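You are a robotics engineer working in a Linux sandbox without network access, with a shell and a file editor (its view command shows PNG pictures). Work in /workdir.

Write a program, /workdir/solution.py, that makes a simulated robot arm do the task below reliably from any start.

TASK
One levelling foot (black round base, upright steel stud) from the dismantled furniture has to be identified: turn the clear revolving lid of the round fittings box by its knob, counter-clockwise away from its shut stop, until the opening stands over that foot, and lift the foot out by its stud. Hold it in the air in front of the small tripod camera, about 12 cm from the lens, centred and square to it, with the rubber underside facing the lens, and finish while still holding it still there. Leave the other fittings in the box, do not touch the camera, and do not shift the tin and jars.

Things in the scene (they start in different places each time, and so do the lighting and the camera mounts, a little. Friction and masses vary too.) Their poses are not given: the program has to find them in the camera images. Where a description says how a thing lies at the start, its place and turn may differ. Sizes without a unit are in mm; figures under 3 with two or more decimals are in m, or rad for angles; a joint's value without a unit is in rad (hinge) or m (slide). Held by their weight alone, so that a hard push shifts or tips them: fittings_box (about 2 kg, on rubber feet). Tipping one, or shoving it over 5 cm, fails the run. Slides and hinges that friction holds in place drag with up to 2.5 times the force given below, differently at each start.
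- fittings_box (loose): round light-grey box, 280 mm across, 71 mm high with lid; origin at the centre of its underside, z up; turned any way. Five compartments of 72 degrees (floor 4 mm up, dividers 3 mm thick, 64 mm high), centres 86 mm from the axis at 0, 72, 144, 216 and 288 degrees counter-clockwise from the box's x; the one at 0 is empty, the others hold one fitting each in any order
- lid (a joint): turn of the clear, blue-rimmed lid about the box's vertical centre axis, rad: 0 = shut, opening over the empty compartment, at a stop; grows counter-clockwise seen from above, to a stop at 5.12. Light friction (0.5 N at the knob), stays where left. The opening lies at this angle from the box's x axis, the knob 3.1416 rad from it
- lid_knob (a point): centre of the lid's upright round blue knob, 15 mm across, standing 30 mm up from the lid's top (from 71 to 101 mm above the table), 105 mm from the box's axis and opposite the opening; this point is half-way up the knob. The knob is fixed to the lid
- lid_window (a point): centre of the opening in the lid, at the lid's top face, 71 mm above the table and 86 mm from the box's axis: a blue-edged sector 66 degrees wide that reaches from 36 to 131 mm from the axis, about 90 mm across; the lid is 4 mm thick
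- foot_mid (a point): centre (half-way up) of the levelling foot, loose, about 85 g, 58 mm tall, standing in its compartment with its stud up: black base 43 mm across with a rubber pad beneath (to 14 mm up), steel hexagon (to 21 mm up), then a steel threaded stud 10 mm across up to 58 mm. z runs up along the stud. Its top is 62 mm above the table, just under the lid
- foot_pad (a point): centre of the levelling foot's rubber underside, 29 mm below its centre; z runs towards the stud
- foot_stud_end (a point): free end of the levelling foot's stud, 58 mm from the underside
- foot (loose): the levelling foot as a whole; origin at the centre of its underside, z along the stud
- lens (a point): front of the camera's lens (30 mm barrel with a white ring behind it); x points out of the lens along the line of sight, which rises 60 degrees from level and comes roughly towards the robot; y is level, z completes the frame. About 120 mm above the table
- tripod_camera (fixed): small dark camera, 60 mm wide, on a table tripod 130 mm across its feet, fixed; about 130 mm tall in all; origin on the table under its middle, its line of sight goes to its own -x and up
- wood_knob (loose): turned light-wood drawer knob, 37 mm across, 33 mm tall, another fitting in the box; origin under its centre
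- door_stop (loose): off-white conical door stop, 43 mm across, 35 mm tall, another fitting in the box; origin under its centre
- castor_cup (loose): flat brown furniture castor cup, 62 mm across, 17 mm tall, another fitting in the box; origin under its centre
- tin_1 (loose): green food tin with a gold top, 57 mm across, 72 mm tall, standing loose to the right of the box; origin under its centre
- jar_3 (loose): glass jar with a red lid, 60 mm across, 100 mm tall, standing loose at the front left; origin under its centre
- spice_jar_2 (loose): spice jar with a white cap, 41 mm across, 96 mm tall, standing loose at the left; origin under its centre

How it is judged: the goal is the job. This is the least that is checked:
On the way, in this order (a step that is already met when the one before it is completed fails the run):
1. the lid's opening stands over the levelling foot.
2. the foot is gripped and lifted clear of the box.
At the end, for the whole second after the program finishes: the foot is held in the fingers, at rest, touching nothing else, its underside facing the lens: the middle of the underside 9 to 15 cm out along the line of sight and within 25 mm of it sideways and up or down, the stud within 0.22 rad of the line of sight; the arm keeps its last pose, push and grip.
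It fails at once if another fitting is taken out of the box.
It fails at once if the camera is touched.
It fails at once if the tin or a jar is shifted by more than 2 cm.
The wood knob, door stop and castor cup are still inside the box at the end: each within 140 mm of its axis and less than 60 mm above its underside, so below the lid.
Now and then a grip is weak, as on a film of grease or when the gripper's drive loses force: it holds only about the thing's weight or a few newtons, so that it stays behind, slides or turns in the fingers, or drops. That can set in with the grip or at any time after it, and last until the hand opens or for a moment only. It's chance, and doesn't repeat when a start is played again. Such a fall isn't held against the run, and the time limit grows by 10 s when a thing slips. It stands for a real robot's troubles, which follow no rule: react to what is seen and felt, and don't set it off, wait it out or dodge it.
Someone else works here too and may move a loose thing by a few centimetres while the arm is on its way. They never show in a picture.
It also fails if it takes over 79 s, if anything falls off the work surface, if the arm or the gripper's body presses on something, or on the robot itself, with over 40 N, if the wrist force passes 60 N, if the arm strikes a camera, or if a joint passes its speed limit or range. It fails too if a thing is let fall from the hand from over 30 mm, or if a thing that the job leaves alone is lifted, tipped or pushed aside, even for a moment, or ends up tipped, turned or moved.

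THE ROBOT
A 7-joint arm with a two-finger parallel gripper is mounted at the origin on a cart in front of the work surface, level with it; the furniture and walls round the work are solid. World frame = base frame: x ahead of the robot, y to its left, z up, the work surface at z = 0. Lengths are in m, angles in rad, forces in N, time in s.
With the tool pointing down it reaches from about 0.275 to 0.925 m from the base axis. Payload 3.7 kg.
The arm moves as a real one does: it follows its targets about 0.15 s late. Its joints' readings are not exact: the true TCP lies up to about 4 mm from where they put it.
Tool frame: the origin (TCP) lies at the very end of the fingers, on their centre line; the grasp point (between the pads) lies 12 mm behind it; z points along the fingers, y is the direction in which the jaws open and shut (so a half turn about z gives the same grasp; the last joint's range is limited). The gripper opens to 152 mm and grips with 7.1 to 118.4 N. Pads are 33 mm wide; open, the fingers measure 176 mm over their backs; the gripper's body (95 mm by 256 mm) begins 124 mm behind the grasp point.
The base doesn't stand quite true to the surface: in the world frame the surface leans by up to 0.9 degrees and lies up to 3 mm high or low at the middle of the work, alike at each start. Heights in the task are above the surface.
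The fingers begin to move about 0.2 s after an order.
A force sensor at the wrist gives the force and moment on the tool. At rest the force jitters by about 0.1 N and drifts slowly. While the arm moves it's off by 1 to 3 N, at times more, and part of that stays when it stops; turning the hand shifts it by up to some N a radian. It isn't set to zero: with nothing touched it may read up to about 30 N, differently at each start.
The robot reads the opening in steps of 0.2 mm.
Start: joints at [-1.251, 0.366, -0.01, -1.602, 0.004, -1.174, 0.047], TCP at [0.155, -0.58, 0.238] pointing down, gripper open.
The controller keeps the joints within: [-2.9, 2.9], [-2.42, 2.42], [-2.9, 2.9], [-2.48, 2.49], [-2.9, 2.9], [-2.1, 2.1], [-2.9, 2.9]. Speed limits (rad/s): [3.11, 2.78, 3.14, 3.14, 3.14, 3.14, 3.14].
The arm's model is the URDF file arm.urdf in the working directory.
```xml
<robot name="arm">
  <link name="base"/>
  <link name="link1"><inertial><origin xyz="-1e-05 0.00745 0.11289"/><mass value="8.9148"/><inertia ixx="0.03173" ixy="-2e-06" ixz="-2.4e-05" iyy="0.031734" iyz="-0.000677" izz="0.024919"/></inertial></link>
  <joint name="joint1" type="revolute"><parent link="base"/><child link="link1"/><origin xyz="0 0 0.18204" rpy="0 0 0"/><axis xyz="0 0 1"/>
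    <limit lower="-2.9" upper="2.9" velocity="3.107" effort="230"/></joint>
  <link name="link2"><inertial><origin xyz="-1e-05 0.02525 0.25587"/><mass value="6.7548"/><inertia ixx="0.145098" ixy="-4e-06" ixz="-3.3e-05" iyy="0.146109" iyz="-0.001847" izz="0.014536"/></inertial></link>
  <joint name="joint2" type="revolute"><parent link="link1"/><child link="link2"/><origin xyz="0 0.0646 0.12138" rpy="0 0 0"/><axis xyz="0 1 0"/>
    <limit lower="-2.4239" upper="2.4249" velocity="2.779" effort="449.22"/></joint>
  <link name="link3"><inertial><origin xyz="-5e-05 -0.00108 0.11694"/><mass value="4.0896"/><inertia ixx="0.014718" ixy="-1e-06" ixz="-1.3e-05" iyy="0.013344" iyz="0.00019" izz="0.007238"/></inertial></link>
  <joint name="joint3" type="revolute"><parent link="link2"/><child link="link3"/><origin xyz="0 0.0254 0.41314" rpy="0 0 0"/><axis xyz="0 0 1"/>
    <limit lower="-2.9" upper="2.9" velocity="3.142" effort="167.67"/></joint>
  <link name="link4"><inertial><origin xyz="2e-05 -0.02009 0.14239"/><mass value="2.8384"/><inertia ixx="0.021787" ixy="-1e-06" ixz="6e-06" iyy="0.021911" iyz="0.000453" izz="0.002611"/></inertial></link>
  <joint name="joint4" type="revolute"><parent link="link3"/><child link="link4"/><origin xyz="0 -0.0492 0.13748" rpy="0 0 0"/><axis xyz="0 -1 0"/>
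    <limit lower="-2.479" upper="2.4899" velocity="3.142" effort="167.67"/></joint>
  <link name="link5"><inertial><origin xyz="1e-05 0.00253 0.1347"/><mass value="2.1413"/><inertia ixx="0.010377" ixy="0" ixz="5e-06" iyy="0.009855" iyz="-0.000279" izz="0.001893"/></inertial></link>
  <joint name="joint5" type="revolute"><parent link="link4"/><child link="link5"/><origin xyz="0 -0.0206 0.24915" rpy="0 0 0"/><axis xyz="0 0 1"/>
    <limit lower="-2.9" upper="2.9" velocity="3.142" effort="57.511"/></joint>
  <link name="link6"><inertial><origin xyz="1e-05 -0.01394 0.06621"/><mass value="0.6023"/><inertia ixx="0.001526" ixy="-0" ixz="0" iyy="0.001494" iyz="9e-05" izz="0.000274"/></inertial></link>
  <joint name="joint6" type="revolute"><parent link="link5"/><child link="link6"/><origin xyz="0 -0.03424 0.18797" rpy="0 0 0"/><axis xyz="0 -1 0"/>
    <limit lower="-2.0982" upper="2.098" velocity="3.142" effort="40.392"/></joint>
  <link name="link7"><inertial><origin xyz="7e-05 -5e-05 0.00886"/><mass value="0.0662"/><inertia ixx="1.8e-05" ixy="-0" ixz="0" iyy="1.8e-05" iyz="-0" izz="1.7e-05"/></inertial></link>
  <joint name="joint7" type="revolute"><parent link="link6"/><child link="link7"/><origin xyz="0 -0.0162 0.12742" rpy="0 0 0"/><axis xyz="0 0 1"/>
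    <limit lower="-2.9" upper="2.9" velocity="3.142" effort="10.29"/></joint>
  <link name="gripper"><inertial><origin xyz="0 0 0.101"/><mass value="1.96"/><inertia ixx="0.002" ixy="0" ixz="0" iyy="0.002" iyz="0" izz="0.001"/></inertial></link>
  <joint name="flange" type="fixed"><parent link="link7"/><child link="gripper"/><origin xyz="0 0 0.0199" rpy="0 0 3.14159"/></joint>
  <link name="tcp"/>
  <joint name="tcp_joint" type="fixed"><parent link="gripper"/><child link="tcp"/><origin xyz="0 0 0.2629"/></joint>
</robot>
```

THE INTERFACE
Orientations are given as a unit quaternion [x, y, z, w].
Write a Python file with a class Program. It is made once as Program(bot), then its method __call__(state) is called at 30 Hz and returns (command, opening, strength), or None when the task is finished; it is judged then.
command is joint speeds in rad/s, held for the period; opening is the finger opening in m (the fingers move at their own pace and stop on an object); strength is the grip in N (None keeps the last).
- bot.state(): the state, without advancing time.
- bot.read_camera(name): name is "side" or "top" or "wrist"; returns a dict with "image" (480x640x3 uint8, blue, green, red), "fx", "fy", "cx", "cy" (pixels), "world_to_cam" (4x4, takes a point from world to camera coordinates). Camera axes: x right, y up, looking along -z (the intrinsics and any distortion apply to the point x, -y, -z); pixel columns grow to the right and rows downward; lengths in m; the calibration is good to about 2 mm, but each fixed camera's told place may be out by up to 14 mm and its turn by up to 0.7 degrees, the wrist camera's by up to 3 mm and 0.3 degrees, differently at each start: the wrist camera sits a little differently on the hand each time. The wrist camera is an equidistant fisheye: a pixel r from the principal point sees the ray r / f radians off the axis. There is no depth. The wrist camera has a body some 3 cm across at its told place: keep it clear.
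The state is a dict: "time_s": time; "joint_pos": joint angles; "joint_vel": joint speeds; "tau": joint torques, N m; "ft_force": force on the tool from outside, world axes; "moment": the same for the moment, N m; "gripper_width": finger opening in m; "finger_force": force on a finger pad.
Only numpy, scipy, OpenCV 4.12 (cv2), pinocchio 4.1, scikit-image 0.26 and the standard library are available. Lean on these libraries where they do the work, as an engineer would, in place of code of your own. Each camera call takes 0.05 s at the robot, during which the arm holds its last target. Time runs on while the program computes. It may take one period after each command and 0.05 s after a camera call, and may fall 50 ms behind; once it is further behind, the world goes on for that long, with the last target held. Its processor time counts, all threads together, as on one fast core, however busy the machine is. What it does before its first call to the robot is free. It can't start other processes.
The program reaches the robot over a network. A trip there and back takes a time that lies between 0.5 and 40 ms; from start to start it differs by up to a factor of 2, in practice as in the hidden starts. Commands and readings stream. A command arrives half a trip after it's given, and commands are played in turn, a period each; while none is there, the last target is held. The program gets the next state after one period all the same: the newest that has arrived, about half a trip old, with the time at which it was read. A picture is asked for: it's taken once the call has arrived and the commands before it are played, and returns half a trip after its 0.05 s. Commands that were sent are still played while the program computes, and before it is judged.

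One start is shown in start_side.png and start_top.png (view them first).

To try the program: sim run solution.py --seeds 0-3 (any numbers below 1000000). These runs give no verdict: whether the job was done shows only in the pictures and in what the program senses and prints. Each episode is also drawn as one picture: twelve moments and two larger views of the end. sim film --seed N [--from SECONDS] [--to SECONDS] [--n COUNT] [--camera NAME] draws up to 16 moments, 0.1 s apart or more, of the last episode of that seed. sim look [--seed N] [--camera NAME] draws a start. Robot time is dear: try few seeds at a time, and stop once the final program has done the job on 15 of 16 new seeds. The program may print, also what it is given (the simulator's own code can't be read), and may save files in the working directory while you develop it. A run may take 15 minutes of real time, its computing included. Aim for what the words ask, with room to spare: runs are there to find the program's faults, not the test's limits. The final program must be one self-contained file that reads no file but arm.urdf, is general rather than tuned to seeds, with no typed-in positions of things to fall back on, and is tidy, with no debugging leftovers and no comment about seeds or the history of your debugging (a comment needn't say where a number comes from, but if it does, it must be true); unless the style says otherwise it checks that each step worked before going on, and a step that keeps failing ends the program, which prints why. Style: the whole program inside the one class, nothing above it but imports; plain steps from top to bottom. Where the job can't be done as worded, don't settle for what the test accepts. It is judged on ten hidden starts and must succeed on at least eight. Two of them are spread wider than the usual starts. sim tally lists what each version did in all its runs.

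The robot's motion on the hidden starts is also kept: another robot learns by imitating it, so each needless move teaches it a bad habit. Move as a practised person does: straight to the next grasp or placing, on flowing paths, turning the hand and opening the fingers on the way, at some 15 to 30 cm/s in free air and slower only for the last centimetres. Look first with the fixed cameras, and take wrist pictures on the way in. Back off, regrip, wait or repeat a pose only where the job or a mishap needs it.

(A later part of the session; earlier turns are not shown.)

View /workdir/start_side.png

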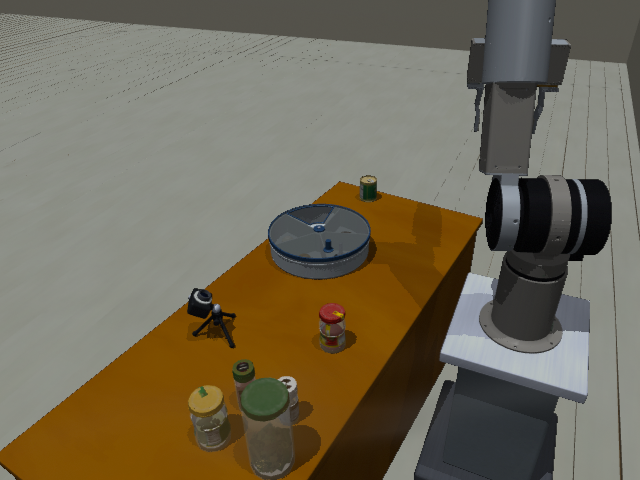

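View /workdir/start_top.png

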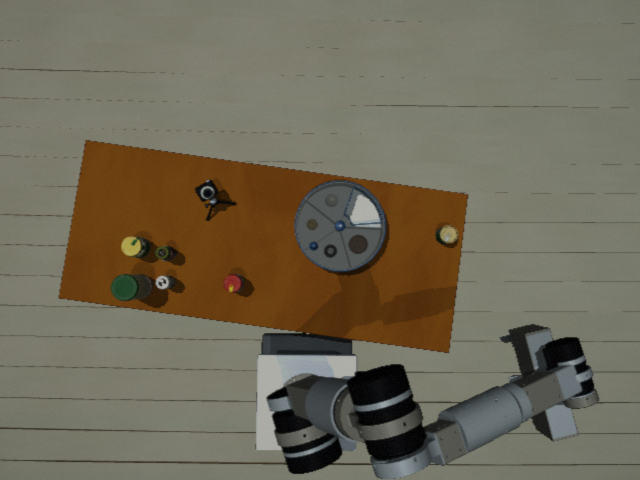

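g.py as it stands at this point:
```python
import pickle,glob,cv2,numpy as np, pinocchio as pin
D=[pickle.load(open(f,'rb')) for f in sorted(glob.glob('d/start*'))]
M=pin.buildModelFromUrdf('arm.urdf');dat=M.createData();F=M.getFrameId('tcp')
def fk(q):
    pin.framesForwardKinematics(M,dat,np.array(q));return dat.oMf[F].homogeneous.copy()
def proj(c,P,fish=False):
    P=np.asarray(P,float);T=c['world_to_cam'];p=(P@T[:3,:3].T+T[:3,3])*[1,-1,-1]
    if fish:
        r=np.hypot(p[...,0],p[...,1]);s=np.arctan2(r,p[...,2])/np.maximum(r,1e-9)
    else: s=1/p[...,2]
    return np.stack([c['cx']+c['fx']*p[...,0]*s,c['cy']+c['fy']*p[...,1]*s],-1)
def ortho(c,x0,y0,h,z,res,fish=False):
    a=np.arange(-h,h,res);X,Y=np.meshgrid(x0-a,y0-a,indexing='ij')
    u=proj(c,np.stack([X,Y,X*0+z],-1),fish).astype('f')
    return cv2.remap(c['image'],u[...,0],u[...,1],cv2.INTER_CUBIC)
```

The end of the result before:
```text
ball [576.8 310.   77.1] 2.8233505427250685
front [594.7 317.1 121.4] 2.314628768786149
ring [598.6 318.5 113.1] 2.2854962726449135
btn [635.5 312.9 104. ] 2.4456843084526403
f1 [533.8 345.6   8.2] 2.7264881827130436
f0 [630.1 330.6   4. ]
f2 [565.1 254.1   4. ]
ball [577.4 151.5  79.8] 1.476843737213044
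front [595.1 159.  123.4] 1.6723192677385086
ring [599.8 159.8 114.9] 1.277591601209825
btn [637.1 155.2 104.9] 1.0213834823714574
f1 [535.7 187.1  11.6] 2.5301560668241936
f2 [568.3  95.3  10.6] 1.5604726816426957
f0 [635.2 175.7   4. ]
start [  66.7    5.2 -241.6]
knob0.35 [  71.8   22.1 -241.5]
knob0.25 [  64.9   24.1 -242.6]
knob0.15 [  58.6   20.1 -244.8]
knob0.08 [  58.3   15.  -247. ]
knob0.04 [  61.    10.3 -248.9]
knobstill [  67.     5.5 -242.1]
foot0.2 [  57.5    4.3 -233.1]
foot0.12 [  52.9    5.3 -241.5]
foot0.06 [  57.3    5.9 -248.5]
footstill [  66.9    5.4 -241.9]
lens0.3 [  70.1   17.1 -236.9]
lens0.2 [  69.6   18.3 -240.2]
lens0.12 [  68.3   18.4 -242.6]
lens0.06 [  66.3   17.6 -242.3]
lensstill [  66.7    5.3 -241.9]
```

```bash
cd /workdir; cat > solution.py <<'E'
from types import SimpleNamespace

import cv2
import numpy as np
import pinocchio as pin
from scipy.interpolate import BSpline
from scipy.ndimage import map_coordinates
from scipy.optimize import minimize


class Program:
    """Opens the fittings box over the levelling foot and shows the foot's underside to the tripod camera.

    The poses of the box, foot and tripod are [x, y, z, heading], z being the height of what they stand on.
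    The box's heading is that of the lid's opening. The hand's attitude is [tilt x, tilt y, yaw].
    """

    class GiveUp(Exception):
        """A step keeps failing."""

    DT = 1 / 30
    UP = np.array([0.0, 0.0, 1.0])
    SPEED = 0.28            # m/s in free air
    CREEP = 0.06            # m/s over the last centimetres
    TURN_RATE = 1.8         # rad/s of the hand
    WRIST_RANGE = 2.65      # rad of the last joint that is used
    TRIES = 4

    LID_TOP = 0.071
    BOX_FLOOR = 0.004
    KNOB_RADIUS = 0.105     # from the box's axis
    KNOB_GRIP_Z = 0.081
    STUD_GRIP_Z = 0.031     # from the foot's underside to the fingertips
    LENS = np.array([0.0193, 0.0, 0.120])           # in the tripod's frame
    SIGHT = np.array([-0.5, 0.0, np.sqrt(0.75)])
    SHOW_DISTANCE = 0.12

    def __init__(self, bot):
        self.bot = bot
        self.arm = pin.buildModelFromUrdf("arm.urdf")
        self.arm_data = self.arm.createData()
        self.tcp_frame = self.arm.getFrameId("tcp")
        self.lid_model = self.make_lid_model()
        self.foot_model = self.make_foot_model()
        self.tripod_model = self.make_tripod_model()
        self.state = bot.state()
        self.q = np.array(self.state["joint_pos"])
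        start = self.hand_pose(self.q)
        self.position = start[:3, 3]
        self.attitude = np.array([0.0, 0.0, np.arctan2(start[1, 0], start[0, 0])])
        self.opening, self.strength = self.state["gripper_width"], 20.0
        self.steps = self.job()

    def __call__(self, state):
        self.state = state
        try:
            return next(self.steps, None)
        except self.GiveUp as reason:
            print(f"Stopped: {reason}")
            return None

    # ---------------------------------------------------------------- the job

    def job(self):
        self.survey()
        yield from self.open_lid()
        yield from self.pick_foot()
        yield from self.show_foot()

    def survey(self):
        self.calibrate_wrist_camera()
        top = self.look("top")
        self.box = self.find_box(top, np.array([0.6, 0.0, 0.0, 0.0]), 0.65)
        if self.box is None:
            raise self.GiveUp("the fittings box is not in sight")
        self.foot = self.find_foot(top, self.box + [0, 0, self.BOX_FLOOR, 0], 0.115)
        self.tripod = self.find_tripod(top, np.array([0.6, 0.0, 0.0, 0.0]), 0.65)
        if self.foot is None or self.tripod is None:
            raise self.GiveUp("the foot or the tripod camera is not in sight")

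    def open_lid(self):
        turn = self.turn_left()
        knob = self.knob()
        wrist = np.clip(turn - np.pi / 2, -self.WRIST_RANGE, self.WRIST_RANGE)
        yaw = np.arctan2(knob[1], knob[0]) - wrist
        self.opening = 0.04
        start = self.position
        yield from self.glide(lambda: [self.knob() + 0.17 * self.UP, self.knob() + 0.05 * self.UP, self.knob()],
                              lambda: [0, 0, yaw], looks=(0.25, 0.13, 0.06), watch=self.watch_box, creep=0.025)
        yield from self.grip(9.0)
        yield from self.crank(self.turn_left())
        yield from self.release(0.034)

    def pick_foot(self):
        start = self.position
        yaw = self.show_attitude()[2]
        stud = lambda: self.foot[:3] + self.STUD_GRIP_Z * self.UP
        yield from self.glide(lambda: [start + 0.035 * self.UP, start + 0.085 * self.UP, stud() + 0.15 * self.UP,
                                       stud() + 0.07 * self.UP, stud()],
                              lambda: [0, 0, yaw], looks=(0.2, 0.12, 0.07), watch=self.watch_box, creep=0.03)
        yield from self.grip(50.0)

    def show_foot(self):
        start = self.position
        def route():
            lens, sight = self.lens()
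            goal = lens + (self.SHOW_DISTANCE + self.STUD_GRIP_Z) * sight
            return [start + 0.08 * self.UP, start + 0.22 * self.UP, goal]
        yield from self.glide(route, self.show_attitude, looks=(0.25, 0.12), watch=self.watch_tripod, level=0.09)
        yield from self.wait(0.5)
        self.look("wrist"); self.look("side"); self.look("top")

    def watch_box(self):
        view = self.look("wrist")
        box = self.find_box(view, self.box, 0.07)
        if box is not None:
            self.foot[:3] += box[:3] - self.box[:3]
            self.box = box
        foot = self.find_foot(view, self.foot, 0.04)
        if foot is not None:
            self.foot = foot

    def watch_tripod(self):
        tripod = self.find_tripod(self.look("wrist"), self.tripod, 0.05)
        if tripod is not None:
            self.tripod = tripod

    def knob(self):
        return self.place(np.array([[-self.KNOB_RADIUS, 0.0, self.KNOB_GRIP_Z]]), self.box)[0]

    def turn_left(self):
        x, y = self.foot[:2] - self.box[:2]
        return (np.arctan2(y, x) - self.box[3] + 0.6) % (2 * np.pi) - 0.6

    def lens(self):
        lens, ahead = self.place(np.array([self.LENS, self.LENS + self.SIGHT]), self.tripod)
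        return lens, ahead - lens

    def show_attitude(self):
        heading = self.tripod[3]
        return np.array([np.sin(heading) * np.pi / 6, -np.cos(heading) * np.pi / 6, heading + np.pi / 2])

    # ---------------------------------------------------------------- moving

    def hand_pose(self, q):
        pin.framesForwardKinematics(self.arm, self.arm_data, q)
        return self.arm_data.oMf[self.tcp_frame].homogeneous.copy()

    @staticmethod
    def rotation(attitude):
        tilt, yaw = attitude * [1.0, 1.0, 0.0], attitude * [0.0, 0.0, 1.0]
        return pin.exp3(tilt) @ pin.exp3(yaw) @ np.diag([1.0, -1.0, -1.0])

    def command(self, position, attitude):
        """The command that takes the hand's target to this pose, with the elbow kept up."""
        q, rotation = self.q.copy(), self.rotation(attitude)
        for _ in range(2):
            pose = self.hand_pose(q)
            jac = pin.computeFrameJacobian(self.arm, self.arm_data, q, self.tcp_frame, pin.LOCAL_WORLD_ALIGNED)
            error = np.r_[position - pose[:3, 3], pin.log3(rotation @ pose[:3, :3].T)]
            rest = -0.03 * q * (np.arange(7) == 2)
            q += rest + jac.T @ np.linalg.solve(jac @ jac.T + 1e-5 * np.eye(6), error - jac @ rest)
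        q = np.clip(q, self.arm.lowerPositionLimit + 0.05, self.arm.upperPositionLimit - 0.05)
        speeds = (q - self.q) / self.DT
        speeds /= max(1.0, np.max(np.abs(speeds) / (0.8 * self.arm.velocityLimit)))
        self.q = self.q + speeds * self.DT
        self.position, self.attitude = position, attitude
        return speeds, self.opening, self.strength

    def wait(self, seconds):
        for _ in range(round(seconds / self.DT)):
            yield self.command(self.position, self.attitude)

    def glide(self, route, attitude, looks=(), watch=None, creep=0.0, level=0.0):
        """Follows a spline through route(), turning the hand to attitude() once `level` has been travelled.

        watch() is called when each of the distances in `looks` is left; the path bends to what it finds.
        """
        start, first, looks = self.position, self.attitude, list(looks)
        aim = eased = np.vstack([route(), attitude()])
        grid = np.linspace(0, 1, 120)
        knots = np.r_[0, 0, np.linspace(0, 1, len(aim) - 1), 1, 1]
        basis = BSpline.design_matrix(grid, knots, 2).toarray()
        along = speed = 0.0
        while True:
            wanted = np.vstack([route(), attitude()])
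            eased = eased + 0.3 * (wanted - eased)
            aim = aim + 0.3 * (eased - aim)
            path = basis @ np.vstack([start, aim[:-1]])
            arc = np.r_[0, np.cumsum(np.linalg.norm(np.diff(path, axis=0), axis=1))]
            done = np.interp(along, grid, arc)
            left = arc[-1] - done
            if left < 1e-4 and np.abs(wanted - aim).max() < 5e-4:
                return
            span = max(arc[-1] - level - 2.5 * creep, 0.3 * arc[-1])
            share = np.clip((done - level) / span, 0, 1)
            turning = np.linalg.norm(aim[-1] - first) / span * 6 * share * (1 - share)
            speed = min(self.SPEED, speed + 0.7 * self.DT, np.sqrt(0.8 * left) + 0.002,
                        self.TURN_RATE / (turning + 1e-6),
                        np.sqrt(self.CREEP ** 2 + 0.9 * max(left - creep, 0)) if creep else np.inf)
            done = min(arc[-1], done + speed * self.DT)
            along = np.interp(done, arc, grid)
            share = np.clip((done - level) / span, 0, 1)
            yield self.command(np.array([np.interp(along, grid, axis) for axis in path.T]),
                               first + share ** 2 * (3 - 2 * share) * (aim[-1] - first))
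            if looks and left < looks[0]:
                looks = [distance for distance in looks if distance < left]
                watch()

    def grip(self, strength):
        """Closes the fingers and returns the width at which they stop."""
        self.opening, self.strength = 0.0, strength
        widths = []
        while len(widths) < 12 or (np.ptp(widths[-4:]) > 3e-4 and len(widths) < 60):
            yield self.command(self.position, self.attitude)
            widths.append(self.state["gripper_width"])
        return widths[-1]

    def release(self, opening):
        self.opening = opening
        held = self.state["gripper_width"]
        for _ in range(30):
            if self.state["gripper_width"] > held + 0.003:
                return
            yield self.command(self.position, self.attitude)

    def crank(self, turn):
        """Carries the knob round the box's axis, the hand turning with the lid."""
        axis, first = self.box[:3], self.attitude
        spoke = self.position - axis
        done = rate = 0.0
        while done < abs(turn):
            rate = min(1.6, rate + 3.5 * self.DT, np.sqrt(5 * (abs(turn) - done)) + 0.02)
            done = min(abs(turn), done + rate * self.DT)
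            swing = np.sign(turn) * done * self.UP
            yield self.command(axis + pin.exp3(swing) @ spoke, first + swing)
        self.box[3] += turn

    # ---------------------------------------------------------------- seeing

    def look(self, name):
        """Takes a picture. The view holds it with the camera's pose and a mask of what the hand leaves free."""
        shot = self.bot.read_camera(name)
        view = SimpleNamespace(image=shot["image"], pose=np.linalg.inv(shot["world_to_cam"]), fisheye=name == "wrist",
                               focal=np.array([shot["fx"], shot["fy"]]), centre=np.array([shot["cx"], shot["cy"]]),
                               free=np.ones(shot["image"].shape[:2], np.uint8))
        if view.fisheye and hasattr(self, "mount"):
            view.hand = view.pose @ np.linalg.inv(self.mount)
            view.pose[:3, 3] -= view.hand[:3, :3] @ self.mount_error
            self.mask_hand(view)
        return view

    def mask_hand(self, view):
        gap = self.state["gripper_width"] / 2
        for side in (-1, 1):
            finger = [[x, side * (gap + y), z] for x in (-0.018, 0.018)
                      for y, z in ((-0.001, 0.002), (0.014, 0.002), (-0.001, -0.09), (0.034, -0.09))]
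            outline = self.project(view, np.array(finger) @ view.hand[:3, :3].T + view.hand[:3, 3])
            cv2.fillConvexPoly(view.free, cv2.convexHull(outline.round().astype(np.int32)), 0)
        view.free[288:] = 0

    def calibrate_wrist_camera(self):
        """Finds how far the wrist camera is from its told place, from the edges of the finger pads."""
        view = self.look("wrist")
        hand = self.hand_pose(np.array(self.state["joint_pos"]))
        gap, reach = self.state["gripper_width"] / 2, 0.0012
        inside, outside = [], []
        for side in (-1, 1):
            for t in np.linspace(0, 1, 10):
                inside += [[0.024 * t - 0.012, side * (gap + reach), 0], [reach - 0.0155, side * gap, -0.004 - 0.02 * t],
                           [0.0165 - reach, side * (gap + 0.003 + 0.004 * t), 0]]
                outside += [[0.024 * t - 0.012, side * (gap - reach), 0], [-reach - 0.0155, side * gap, -0.004 - 0.02 * t],
                            [0.0165 + reach, side * (gap + 0.003 + 0.004 * t), 0]]
        steps = np.linspace(-0.005, 0.005, 26)
        shifts = np.array([[x, y, 0.0] for x in steps for y in steps])
        colours = [self.sample(view, view.image, (np.array(points) + shifts[:, None]) @ hand[:3, :3].T + hand[:3, 3])
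                   for points in (inside, outside)]
        contrast = np.linalg.norm(colours[0].astype(float) - colours[1], axis=-1)
        self.mount = np.linalg.inv(hand) @ view.pose
        self.mount_error = shifts[contrast.mean(axis=1).argmax()]

    @staticmethod
    def project(view, points):
        local = (points - view.pose[:3, 3]) @ view.pose[:3, :3] * [1, -1, -1]
        across, depth = local[..., :2], local[..., 2:]
        if view.fisheye:
            radius = np.hypot(across[..., :1], across[..., 1:]) + 1e-9
            return view.centre + view.focal * across * (np.arctan2(radius, depth) / radius)
        return view.centre + view.focal * across / depth

    def sample(self, view, layer, points):
        """The layer's values where a two-dimensional array of world points appears."""
        return cv2.remap(layer, self.project(view, points).astype(np.float32), None, cv2.INTER_LINEAR)

    @staticmethod
    def place(points, pose):
        c, s = np.cos(pose[3]), np.sin(pose[3])
        return points @ np.array([[c, s, 0], [-s, c, 0], [0, 0, 1]]) + pose[:3]

    @staticmethod
    def arc(radius, z, count, start=0.0, stop=2 * np.pi, x=0.0):
        angles = start + (np.arange(count) + 0.5) / count * (stop - start)
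        return np.c_[x + radius * np.cos(angles), radius * np.sin(angles), np.full(count, z)]

    @staticmethod
    def weighted(*parts):
        """A model: points with weights, positive where its layer is high and negative where it is low."""
        return np.vstack([np.c_[points, np.full(len(points), weight)] for points, weight in parts])

    def make_lid_model(self):
        half, z, knob = np.radians(33), self.LID_TOP, -self.KNOB_RADIUS
        parts = []
        for aside, weight in ((0.0, 1.0), (-0.005, -0.5), (0.005, -0.5)):
            parts.append((self.arc(0.1405 + aside, z - 0.002, 60), weight))
            for side in (-1, 1):
                edge = np.linspace([0.045, side * aside, z], [0.125, side * aside, z], 8)
                parts.append((self.place(edge, np.array([0, 0, 0, side * half])), weight))
        return self.weighted(*parts, (self.arc(0.014, z + 0.002, 12), 1), (self.arc(0.020, z + 0.002, 12), -1),
                             (self.arc(0.011, z + 0.001, 16, x=knob), 1), (self.arc(0.017, z + 0.001, 16, x=knob), -1),
                             (self.arc(0.005, z + 0.03, 8, x=knob), 0.5))

    def make_foot_model(self):
        return self.weighted((self.arc(0.018, 0.008, 24), -1), (self.arc(0.025, 0.006, 24), 0.75),
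                             (self.arc(0.007, 0.021, 12), 0.5))

    def make_tripod_model(self):
        """Two models: the white ring and the ball against black, and the black legs against the table."""
        axes = np.array([np.cross(self.SIGHT, [0, -1, 0]), [0, 1, 0], self.SIGHT])
        on_lens = lambda radius, back, count: self.LENS + self.arc(radius, -back, count) @ axes
        white = self.weighted((on_lens(0.018, 0.0095, 24), 1), (on_lens(0.012, 0.0, 24), -0.5),
                              (on_lens(0.0235, 0.0105, 24), -0.5),
                              (self.arc(0.005, 0.077, 10), 1), (self.arc(0.013, 0.075, 10), -1))
        legs = []
        for heading in np.radians([0, 120, 240]):
            for aside, weight in ((0.0, -1.0), (-0.008, 0.5), (0.008, 0.5)):
                leg = np.linspace([0.03, aside, 0.029], [0.056, aside, 0.006], 6)
                legs.append((self.place(leg, np.array([0, 0, 0, heading])), weight))
        return white, self.weighted(*legs)

    def peaks(self, view, layer, centre, reach, rings, cell, count=1):
        """Places within reach of centre, at its height, that best match rings given as (radius, weight)."""
        pad = round(max(rings)[0] / cell) + 1
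        steps = np.arange(-pad - round(reach / cell), pad + round(reach / cell) + 1) * cell
        grid = centre + np.stack(np.meshgrid(steps, steps, [0.0]), axis=-1)[:, :, 0]
        pixels = self.project(view, grid).astype(np.float32)
        plan, free = (cv2.remap(each, pixels, None, cv2.INTER_LINEAR) for each in (layer, view.free))
        if not free.any():
            return []
        plan = np.where(free, plan - np.median(plan[free > 0]), 0).astype(np.float32)
        distance = np.hypot(*np.mgrid[-pad:pad + 1, -pad:pad + 1])
        bands = [(np.clip(1 - np.abs(distance - radius / cell), 0, 1), weight) for radius, weight in rings]
        match = cv2.filter2D(plan, -1, sum(weight * band / band.sum() for band, weight in bands))
        match[np.hypot(*np.meshgrid(steps, steps)) > reach] = -np.inf
        found = []
        for _ in range(count):
            row, column = np.unravel_index(match.argmax(), match.shape)
            found.append(grid[row, column])
            cv2.circle(match, (int(column), int(row)), pad, -1e9, -1)
        return found

    def matcher(self, view, layers, models, pose):
        """A score for poses near this one, and the share of the models' points that it is based on."""
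        seen = [model[self.sample(view, view.free, self.place(model[:, :3], pose)[None])[0] > 0] for model in models]
        used = [(layer, model[:, :3], model[:, 3] - model[:, 3].mean()) for layer, model in zip(layers, seen) if len(model)]
        total = sum(np.abs(weights).sum() for _, _, weights in used) / 2 + 1e-9

        def score(at):
            return sum(weights @ map_coordinates(layer, self.project(view, self.place(points, at)).T[::-1], order=1,
                                                 mode="nearest") for layer, points, weights in used) / total
        return score, sum(map(len, seen)) / sum(map(len, models))

    @staticmethod
    def refine(score, pose, steps):
        """Climbs the score from a pose along the rows of `steps`; returns the best pose and its score."""
        steps = np.array(steps, float)
        simplex = np.vstack([np.zeros(len(steps)), np.eye(len(steps))])
        best = minimize(lambda x: -score(pose + x @ steps), simplex[0], method="Nelder-Mead",
                        options={"initial_simplex": simplex, "xatol": 0.05, "fatol": 1e-3, "maxfev": 120})
        return pose + best.x @ steps, -best.fun

    @staticmethod
    def blueness(view):
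        blue, green, red = cv2.split(view.image.astype(np.float32))
        return cv2.GaussianBlur(np.clip(((blue - red) / (blue + green + red + 30) - 0.03) / 0.07, 0, 1), (0, 0), 1.0)

    def find_box(self, view, near, reach):
        """The box's pose from the blue parts of its lid, or None."""
        blue = self.blueness(view)
        lid = near[:3] + (self.LID_TOP - 0.002) * self.UP
        for centre in self.peaks(view, blue, lid, reach, [(0.1405, 1.0), (0.012, 0.3), (0.024, -0.3), (0.147, -0.5)], 0.003):
            headings = near[3] + np.linspace(-np.pi, np.pi, 90, endpoint=False)
            poses = np.array([[*centre[:2], near[2], heading] for heading in headings])
            points = np.array([self.place(self.lid_model[:, :3], pose) for pose in poses])
            pose = poses[np.argmax(self.sample(view, blue * view.free, points) @ self.lid_model[:, 3])]
            score, seen = self.matcher(view, [blue], [self.lid_model], pose)
            steps = [[0.002, 0, 0, 0], [0, 0.002, 0, 0], [0, 0, 0, 0.02]]
            if view.fisheye and seen > 0.5:
                ray = view.pose[:3, 3] - centre
                steps.append([*(0.005 * ray / ray[2]), 0])
            pose, quality = self.refine(score, pose, steps)
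            self.note("box", pose, quality, seen)
            if seen > 0.25 and quality > 0.2:
                return pose
        return None

    def find_foot(self, view, near, reach):
        """The standing foot's pose, from its black base round the steel hexagon, or None."""
        value = np.log(view.image.max(axis=2).astype(np.float32) + 20)
        view = SimpleNamespace(**{**vars(view), "free": view.free & (self.blueness(view) < 0.5)})
        value = cv2.GaussianBlur(value, (0, 0), 0.8)
        rings = [(0.005, 0.25), (0.016, -1.0), (0.026, 0.75)]
        best, best_quality = None, 0.15
        for centre in self.peaks(view, value, near[:3] + 0.01 * self.UP, reach, rings, 0.002, count=2):
            pose = np.array([*centre[:2], near[2], 0.0])
            score, seen = self.matcher(view, [value], [self.foot_model], pose)
            pose, quality = self.refine(score, pose, [[0.002, 0, 0, 0], [0, 0.002, 0, 0]])
            self.note("foot", pose, quality, seen)
            if seen > 0.7 and quality > best_quality:
                best, best_quality = pose, quality
        return best

    def find_tripod(self, view, near, reach):
        """The tripod's pose, from the white ring, the ball head and the legs, or None."""
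        blue, _, red = (cv2.GaussianBlur(np.log(layer + 30), (0, 0), 0.8) for layer in cv2.split(view.image.astype(np.float32)))
        ring = self.LENS - 0.0095 * self.SIGHT
        rings = [(0.008, -0.5), (0.018, 1.0), (0.025, -0.5)]
        near_ring = self.place(ring[None], near)[0]
        starts = []
        for centre in self.peaks(view, blue, near_ring, reach, rings, 0.0025, count=1 if view.fisheye else 5):
            for heading in near[3] + (np.linspace(-0.3, 0.3, 5) if view.fisheye else np.linspace(-1.5, 1.5, 21)):
                pose = np.array([*(centre - self.place(ring[None], np.array([0, 0, 0, heading]))[0]), heading])
                score, seen = self.matcher(view, [blue, red], self.tripod_model, pose)
                if seen > 0.6:
                    starts.append((score(pose), score, pose, seen))
        if not starts:
            return None
        _, score, pose, seen = max(starts, key=lambda start: start[0])
        steps = [[0.002, 0, 0, 0], [0, 0.002, 0, 0], [0, 0, 0, 0.06]]
        pose, quality = self.refine(score, pose, steps)
        self.note("tripod", pose, quality, seen)
        return pose if quality > 0.3 else None

    def note(self, *a):
        pass
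E
cat > off.py <<'E'
from g import *
import time,sys
from solution import Program
np.set_printoptions(precision=4,suppress=True,linewidth=150)
class Bot:
    def __init__(s,st,cams): s.st=st;s.cams=cams
    def state(s): return s.st
    def read_camera(s,n): return s.cams[n]
class P(Program):
    def note(s,n,p,q,seen): print('    ',n,p,round(q,2),round(seen,2))
if __name__=='__main__':
  for d in D:
    p=P(Bot(d['state'],d));t=time.time();p.survey();print(p.mount_error,time.time()-t,'r',np.linalg.norm((p.foot-p.box)[:2]).round(4),'turn',np.degrees(p.turn_left()).round(1))
  for f in sorted(glob.glob('w/s_*')):
    pics,log=pickle.load(open(f,'rb'));b=Bot(log[0][0],{c['name']:c for c in pics[:3]});p=P(b);p.survey();print(p.mount_error)
    for c in pics[3:-2]:
        b.cams['wrist']=c;p.state=c['state'];print(c['tag']);t=time.time()
        (p.watch_tripod if 'lens' in c['tag'] else p.watch_box)();print('      t',round(time.time()-t,3))
E
OMP_NUM_THREADS=1 python3 off.py
```

```text
     box [ 0.5147 -0.1941  0.     -2.6983] 0.31 1.0
     foot [ 0.5578 -0.119   0.004   0.    ] 0.43 1.0
     foot [ 0.4282 -0.1791  0.004   0.    ] 0.11 0.93
     tripod [0.5939 0.2989 0.     0.6116] 0.55 1.0
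[-0.0022 -0.0002  0.    ] 0.13014960289001465 r 0.0866 turn 214.8
     box [0.536  0.0435 0.     2.7167] 0.29 1.0
     foot [ 0.4771 -0.0162  0.004   0.    ] 0.46 1.0
     foot [0.5124 0.0594 0.004  0.    ] 0.15 0.92
     tripod [0.6374 0.3492 0.     0.3926] 0.51 1.0
[-0.0014 -0.003   0.    ] 0.11326241493225098 r 0.0839 turn 69.7
     box [ 0.4784 -0.2549  0.     -3.0108] 0.29 1.0
     foot [ 0.5518 -0.3078  0.004   0.    ] 0.45 1.0
     foot [ 0.4415 -0.3453  0.004   0.    ] 0.13 1.0
     tripod [0.5979 0.1634 0.     0.3506] 0.5 1.0
[-0.0022 -0.0006  0.    ] 0.11677074432373047 r 0.0905 turn 136.7
     box [ 0.5013 -0.1955  0.      0.2555] 0.29 1.0
     foot [ 0.4427 -0.2597  0.004   0.    ] 0.38 1.0
     foot [ 0.564  -0.2365  0.004   0.    ] 0.11 1.0
     tripod [0.5782 0.3    0.     0.3801] 0.53 1.0
[-0.0002 -0.001   0.    ] 0.11270666122436523 r 0.0869 turn 213.0
     box [ 0.5476 -0.1165  0.     -2.5415] 0.32 1.0
     foot [ 0.6291 -0.1303  0.004   0.    ] 0.51 1.0
     foot [ 0.4927 -0.0706  0.004   0.    ] 0.13 1.0
     tripod [0.604  0.2253 0.     0.3542] 0.6 1.0
[ 0.0006 -0.001   0.    ] 0.12269425392150879 r 0.0827 turn 136.0
     box [ 0.5115  0.0061  0.     -1.0857] 0.3 1.0
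     foot [ 0.444  -0.0463  0.004   0.    ] 0.53 1.0
     foot [0.5948 0.0131 0.004  0.    ] 0.18 1.0
     tripod [0.6227 0.2104 0.     0.2169] 0.57 1.0
[ 0.0018 -0.0002  0.    ] 0.11234617233276367 r 0.0854 turn 280.0
     box [ 0.5474 -0.1626  0.     -0.756 ] 0.24 1.0
     foot [ 0.5327 -0.0828  0.004   0.    ] 0.44 1.0
     foot [ 0.5539 -0.1687  0.004   0.    ] 0.25 0.68
     tripod [0.6222 0.2883 0.     0.1917] 0.45 1.0
[-0.001   0.0002  0.    ] 0.11436939239501953 r 0.0811 turn 143.8
     box [0.5529 0.0099 0.     1.749 ] 0.29 1.0
     foot [ 0.6165 -0.0566  0.004   0.    ] 0.48 1.0
     foot [ 0.5225 -0.0664  0.004   0.    ] 0.11 1.0
     tripod [0.6581 0.2336 0.     0.308 ] 0.61 1.0
[-0.001  -0.0018  0.    ] 0.11490345001220703 r 0.092 turn 213.5
     box [ 0.5679 -0.0469  0.     -1.3231] 0.32 1.0
     foot [ 0.6577 -0.0581  0.004   0.    ] 0.39 1.0
     foot [0.6194 0.0238 0.004  0.    ] 0.09 1.0
     tripod [0.6489 0.2309 0.     0.3608] 0.59 1.0
[-0.0006 -0.0014  0.    ] 0.12146306037902832 r 0.0905 turn 68.7
     box [ 0.5599 -0.17    0.     -2.1615] 0.26 1.0
     foot [ 0.5623 -0.0863  0.004   0.    ] 0.41 1.0
     foot [ 0.5659 -0.1759  0.004   0.    ] 0.22 0.7
     tripod [0.6731 0.1502 0.     0.2316] 0.48 1.0
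[-0.0014 -0.003   0.    ] 0.12022900581359863 r 0.0837 turn 212.2
     box [ 0.5735 -0.1605  0.      1.8893] 0.29 1.0
     foot [ 0.6486 -0.1234  0.004   0.    ] 0.52 1.0
     foot [ 0.4906 -0.1377  0.004   0.    ] 0.13 1.0
     tripod [0.6841 0.2131 0.     0.458 ] 0.55 1.0
[-0.0002  0.0006  0.    ] 0.11536574363708496 r 0.0837 turn 278.0
     box [ 0.5021 -0.0283  0.     -2.538 ] 0.3 1.0
     foot [0.5346 0.051  0.004  0.    ] 0.5 1.0
     foot [0.4453 0.0344 0.004  0.    ] 0.13 1.0
     tripod [0.6436 0.1929 0.     0.2317] 0.45 1.0
[-0.0026  0.0002  0.    ] 0.10926318168640137 r 0.0857 turn 213.1
     box [ 0.5014 -0.1954  0.      0.2561] 0.29 1.0
     foot [ 0.4428 -0.2596  0.004   0.    ] 0.38 1.0
     foot [ 0.5641 -0.2371  0.004   0.    ] 0.11 1.0
     tripod [0.5781 0.2999 0.     0.3783] 0.53 1.0
[-0.0002 -0.001   0.    ]
knob0.35
     box [ 0.4994 -0.1743  0.      2.9242] 0.38 0.26
     foot [ 0.4618 -0.2274  0.004   0.    ] -0.0 0.18
     foot [ 0.4574 -0.281   0.004   0.    ] 0.07 0.63
      t 0.029
knob0.25
     box [ 0.4954 -0.1791  0.0069  0.2704] 0.7 0.91
     foot [ 0.4379 -0.2431  0.0109  0.    ] 0.49 0.95
     foot [ 0.4248 -0.2652  0.0109  0.    ] 0.05 0.8
      t 0.026
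knob0.15
     box [ 0.4973 -0.179   0.006   0.2674] 0.82 0.85
     foot [ 0.4399 -0.2428  0.01    0.    ] 0.55 1.0
     foot [ 0.4594 -0.2638  0.01    0.    ] 0.07 1.0
      t 0.027
knob0.08
     box [ 0.4985 -0.1792  0.0055  0.2686] 0.88 0.86
     foot [ 0.4411 -0.2428  0.0095  0.    ] 0.57 1.0
     foot [ 0.4589 -0.2652  0.0095  0.    ] 0.08 1.0
      t 0.026
knob0.04
     box [ 0.4993 -0.1794  0.0055  0.2687] 0.91 0.86
     foot [ 0.4418 -0.2427  0.0095  0.    ] 0.57 1.0
     foot [ 0.4645 -0.2258  0.0095  0.    ] 0.07 1.0
      t 0.026
knobstill
     box [ 0.4997 -0.1795  0.0052  0.2681] 0.95 0.72
     foot [ 0.4425 -0.2424  0.0092  0.    ] 0.58 1.0
     foot [ 0.4653 -0.2255  0.0092  0.    ] 0.07 1.0
      t 0.025
foot0.2
     box [ 0.4999 -0.1798  0.0053  0.2682] 0.93 0.82
     foot [ 0.4428 -0.2432  0.0093  0.    ] 0.57 1.0
     foot [ 0.4496 -0.2714  0.0093  0.    ] 0.08 1.0
      t 0.026
foot0.12
     box [ 0.5006 -0.181   0.0054  0.2683] 0.9 0.64
     foot [ 0.4438 -0.245   0.0094  0.    ] 0.57 0.28
     foot [ 0.4554 -0.2186  0.0094  0.    ] 0.08 0.9
      t 0.027
foot0.06
     box [ 0.5011 -0.1816  0.0054  0.265 ] 0.9 0.5
     foot [ 0.4818 -0.2286  0.0094  0.    ] 0.05 0.15
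     foot [ 0.4319 -0.221   0.0094  0.    ] 0.0 0.0
      t 0.023
footstill
     box [ 0.5016 -0.1821  0.0054  0.2654] 0.96 0.27
      t 0.022
lens0.3
     tripod [0.5741 0.3093 0.     0.375 ] 0.72 1.0
      t 0.009
lens0.2
     tripod [0.5756 0.3092 0.     0.3629] 0.8 1.0
      t 0.008
lens0.12
     tripod [0.576  0.3101 0.     0.3258] 0.9 0.82
      t 0.008
lens0.06
     tripod [0.5777 0.3084 0.     0.418 ] 0.85 0.66
      t 0.009
lensstill
     tripod [0.5789 0.3102 0.     0.3583] 0.97 0.82
      t 0.008
     box [ 0.5147 -0.1941  0.     -2.6989] 0.31 1.0
     foot [ 0.5578 -0.119   0.004   0.    ] 0.43 1.0
     foot [ 0.4281 -0.1774  0.004   0.    ] 0.1 0.97
     tripod [0.5939 0.2989 0.     0.6098] 0.56 1.0
[-0.0022 -0.0002  0.    ]
knob0.35
     box [ 0.5057 -0.1941  0.0058 -2.6738] 0.8 0.9
     foot [ 0.5467 -0.1201  0.0098  0.    ] 0.52 1.0
     foot [ 0.5212 -0.1284  0.0098  0.    ] 0.09 0.85
      t 0.027
knob0.25
     box [ 0.5072 -0.1946  0.0052 -2.6778] 0.84 0.91
     foot [ 0.548  -0.1205  0.0092  0.    ] 0.55 1.0
     foot [ 0.5225 -0.1053  0.0092  0.    ] 0.08 1.0
      t 0.027
knob0.15
     box [ 0.5085 -0.1955  0.0053 -2.6755] 0.91 0.69
     foot [ 0.5497 -0.1204  0.0093  0.    ] 0.58 1.0
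     foot [ 0.521  -0.1216  0.0093  0.    ] 0.1 1.0
      t 0.027
knob0.08
     box [ 0.5099 -0.1961  0.0053 -2.6709] 0.94 0.48
     foot [ 0.5511 -0.1211  0.0093  0.    ] 0.61 1.0
     foot [ 0.5796 -0.1267  0.0093  0.    ] 0.08 0.88
      t 0.026
knob0.04
     box [ 0.5104 -0.1965  0.0053 -2.6699] 0.95 0.39
     foot [ 0.5516 -0.1219  0.0093  0.    ] 0.63 0.6
     foot [ 0.5588 -0.0941  0.0093  0.    ] 0.1 0.93
      t 0.026
knobstill
     box [ 0.5109 -0.1967  0.0053 -2.6736] 0.97 0.32
     foot [ 0.5545 -0.1225  0.0093  0.    ] 0.58 0.18
     foot [ 0.5668 -0.1512  0.0093  0.    ] 0.3 0.27
      t 0.026
foot0.2
     box [ 0.5106 -0.1965  0.0053 -2.6765] 0.96 0.36
     foot [ 0.5524 -0.1217  0.0093  0.    ] 0.65 0.47
     foot [ 0.5697 -0.1478  0.0093  0.    ] 0.2 0.77
      t 0.026
foot0.12
     box [ 0.5098 -0.1957  0.0048 -2.6725] 0.95 0.57
     foot [ 0.551  -0.121   0.0088  0.    ] 0.63 1.0
     foot [ 0.5784 -0.1309  0.0088  0.    ] 0.09 0.88
      t 0.026
foot0.06
     box [ 0.509  -0.1949  0.0048 -2.6732] 0.95 0.67
     foot [ 0.5498 -0.1203  0.0088  0.    ] 0.64 1.0
     foot [ 0.5208 -0.1218  0.0088  0.    ] 0.1 1.0
      t 0.026
footstill
     box [ 0.5088 -0.1945  0.0044 -2.6789] 0.97 0.61
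     foot [ 0.5489 -0.1197  0.0084  0.    ] 0.59 1.0
     foot [ 0.529  -0.0986  0.0084  0.    ] 0.1 1.0
      t 0.028
lens0.3
     tripod [0.5787 0.2961 0.     0.623 ] 0.77 1.0
      t 0.008
lens0.2
     tripod [0.5803 0.2953 0.     0.6237] 0.92 1.0
      t 0.008
lens0.12
     tripod [0.5821 0.2948 0.     0.6185] 0.91 1.0
      t 0.008
lens0.06
     tripod [0.5832 0.2949 0.     0.63  ] 0.9 0.87
      t 0.008
lensstill
     tripod [0.585  0.2949 0.     0.6239] 0.95 0.75
      t 0.008
     box [0.536  0.0436 0.     2.717 ] 0.28 1.0
     foot [ 0.477  -0.0162  0.004   0.    ] 0.46 1.0
     foot [0.5124 0.0594 0.004  0.    ] 0.15 0.92
     tripod [0.6374 0.3492 0.     0.391 ] 0.5 1.0
[-0.0014 -0.003   0.    ]
knob0.35
     box [0.5424 0.0226 0.     2.7414] 0.69 0.41
     foot [ 0.482  -0.0397  0.004   0.    ] 0.73 0.25
     foot [ 0.5071 -0.0659  0.004   0.    ] 0.13 0.73
      t 0.026
knob0.25
     box [0.5426 0.0201 0.0034 2.7324] 0.82 0.51
     foot [ 0.5143 -0.0433  0.0074  0.    ] 0.14 0.87
     foot [ 0.4836 -0.0419  0.0074  0.    ] 0.73 0.27
      t 0.027
knob0.15
     box [0.5439 0.0194 0.0034 2.7394] 0.83 0.49
     foot [ 0.4861 -0.0413  0.0074  0.    ] 0.67 0.3
     foot [ 0.4916 -0.0686  0.0074  0.    ] 0.06 0.92
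      t 0.026
knob0.08
     box [0.5451 0.019  0.0034 2.7325] 0.88 0.41
     foot [ 0.5163 -0.056   0.0074  0.    ] 0.09 0.57
     foot [ 0.488  -0.0409  0.0074  0.    ] 0.69 0.18
      t 0.026
knob0.04
     box [0.546  0.0184 0.0034 2.7359] 0.9 0.4
     foot [ 0.513  -0.0174  0.0074  0.    ] 0.0 0.0
     foot [ 0.507  -0.0694  0.0074  0.    ] 0.0 0.0
      t 0.024
knobstill
     box [0.5465 0.018  0.0034 2.7364] 0.95 0.35
     foot [ 0.4695 -0.0718  0.0074  0.    ] 0.0 0.0
     foot [ 0.5195 -0.0198  0.0074  0.    ] 0.0 0.0
      t 0.023
foot0.2
     box [0.5465 0.0181 0.0034 2.7371] 0.89 0.39
     foot [ 0.5157 -0.0689  0.0074  0.    ] 0.09 0.27
     foot [ 0.4595 -0.0697  0.0074  0.    ] 0.0 0.0
      t 0.024
foot0.12
     box [0.5466 0.0193 0.0049 2.7344] 0.84 0.6
     foot [ 0.4894 -0.0406  0.0089  0.    ] 0.5 0.87
     foot [ 0.5209 -0.0379  0.0089  0.    ] 0.06 1.0
      t 0.027
foot0.06
     box [0.5469 0.0202 0.0051 2.7329] 0.82 0.79
     foot [ 0.4887 -0.0396  0.0091  0.    ] 0.51 1.0
     foot [ 0.4969 -0.0678  0.0091  0.    ] 0.08 1.0
      t 0.027
footstill
     box [0.5469 0.0207 0.0047 2.7264] 0.89 0.58
     foot [ 0.4888 -0.0388  0.0087  0.    ] 0.5 1.0
     foot [ 0.462  -0.0332  0.0087  0.    ] 0.08 1.0
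      t 0.026
lens0.3
     tripod [0.6441 0.3275 0.     0.4021] 0.79 0.83
      t 0.009
lens0.2
     tripod [0.6448 0.3264 0.     0.4056] 0.84 1.0
      t 0.008
lens0.12
     tripod [0.6462 0.3253 0.     0.3989] 0.87 0.9
      t 0.008
lens0.06
     tripod [0.6476 0.3247 0.     0.4   ] 0.78 1.0
      t 0.008
lensstill
     tripod [0.6488 0.3241 0.     0.417 ] 0.78 0.88
      t 0.008
     box [ 0.4783 -0.2549  0.     -3.0111] 0.29 1.0
     foot [ 0.5518 -0.3079  0.004   0.    ] 0.45 1.0
     foot [ 0.4415 -0.3453  0.004   0.    ] 0.13 1.0
     tripod [0.5979 0.1635 0.     0.3496] 0.5 1.0
[-0.0022 -0.0006  0.    ]
knob0.35
     box [ 0.4607 -0.2588  0.004  -2.9939] 0.79 0.63
     foot [ 0.5329 -0.3112  0.008   0.    ] 0.57 1.0
     foot [ 0.5086 -0.2962  0.008   0.    ] 0.08 1.0
      t 0.029
knob0.25
     box [ 0.4627 -0.2599  0.004  -2.9874] 0.82 0.72
     foot [ 0.5354 -0.3121  0.008   0.    ] 0.61 1.0
     foot [ 0.5162 -0.2913  0.008   0.    ] 0.09 1.0
      t 0.027
knob0.15
     box [ 0.4648 -0.2609  0.0039 -2.9905] 0.89 0.57
     foot [ 0.5377 -0.3127  0.0079  0.    ] 0.67 1.0
     foot [ 0.5601 -0.2943  0.0079  0.    ] 0.09 1.0
      t 0.027
knob0.08
     box [ 0.4659 -0.2613  0.0039 -2.9905] 0.91 0.45
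     foot [ 0.5392 -0.3129  0.0079  0.    ] 0.67 1.0
     foot [ 0.5355 -0.3422  0.0079  0.    ] 0.09 1.0
      t 0.026
knob0.04
     box [ 0.4662 -0.2616  0.0039 -2.9959] 0.94 0.37
     foot [ 0.5389 -0.3123  0.0079  0.    ] 0.72 0.3
     foot [ 0.5842 -0.3209  0.0079  0.    ] 0.15 0.82
      t 0.025
knobstill
     box [ 0.4659 -0.2617  0.0039 -2.9983] 0.98 0.24
     foot [ 0.5883 -0.3515  0.0079  0.    ] 0.21 0.9
     foot [ 0.5882 -0.2886  0.0079  0.    ] 0.31 0.48
      t 0.025
foot0.2
     box [ 0.4654 -0.262   0.0039 -2.9956] 0.96 0.35
     foot [ 0.5704 -0.3904  0.0079  0.    ] 0.17 0.93
     foot [ 0.5857 -0.3203  0.0079  0.    ] 0.12 0.88
      t 0.026
foot0.12
     box [ 0.4642 -0.2614  0.0045 -2.9955] 0.92 0.54
     foot [ 0.56   -0.4088  0.0085  0.    ] 0.1 0.92
     foot [ 0.5524 -0.3827  0.0085  0.    ] 0.12 0.88
      t 0.027
foot0.06
     box [ 0.4641 -0.2607  0.0039 -2.9985] 0.93 0.66
     foot [ 0.5394 -0.4248  0.0079  0.    ] 0.18 0.9
     foot [ 0.5824 -0.4259  0.0079  0.    ] 0.13 1.0
      t 0.027
footstill
     box [ 0.4647 -0.2595  0.0043 -2.9967] 0.92 0.64
     foot [ 0.541  -0.4338  0.0083  0.    ] 0.29 0.9
     foot [ 0.5168 -0.4614  0.0083  0.    ] 0.17 1.0
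      t 0.027
lens0.3
     tripod [0.5799 0.1563 0.     0.3702] 0.73 1.0
      t 0.009
lens0.2
     tripod [0.5813 0.1552 0.     0.3662] 0.85 1.0
      t 0.009
lens0.12
     tripod [0.5823 0.1546 0.     0.3598] 0.91 1.0
      t 0.009
lens0.06
     tripod [0.583  0.154  0.     0.3691] 0.9 0.82
      t 0.009
lensstill
     tripod [0.5836 0.1533 0.     0.3633] 0.93 0.75
      t 0.01
```

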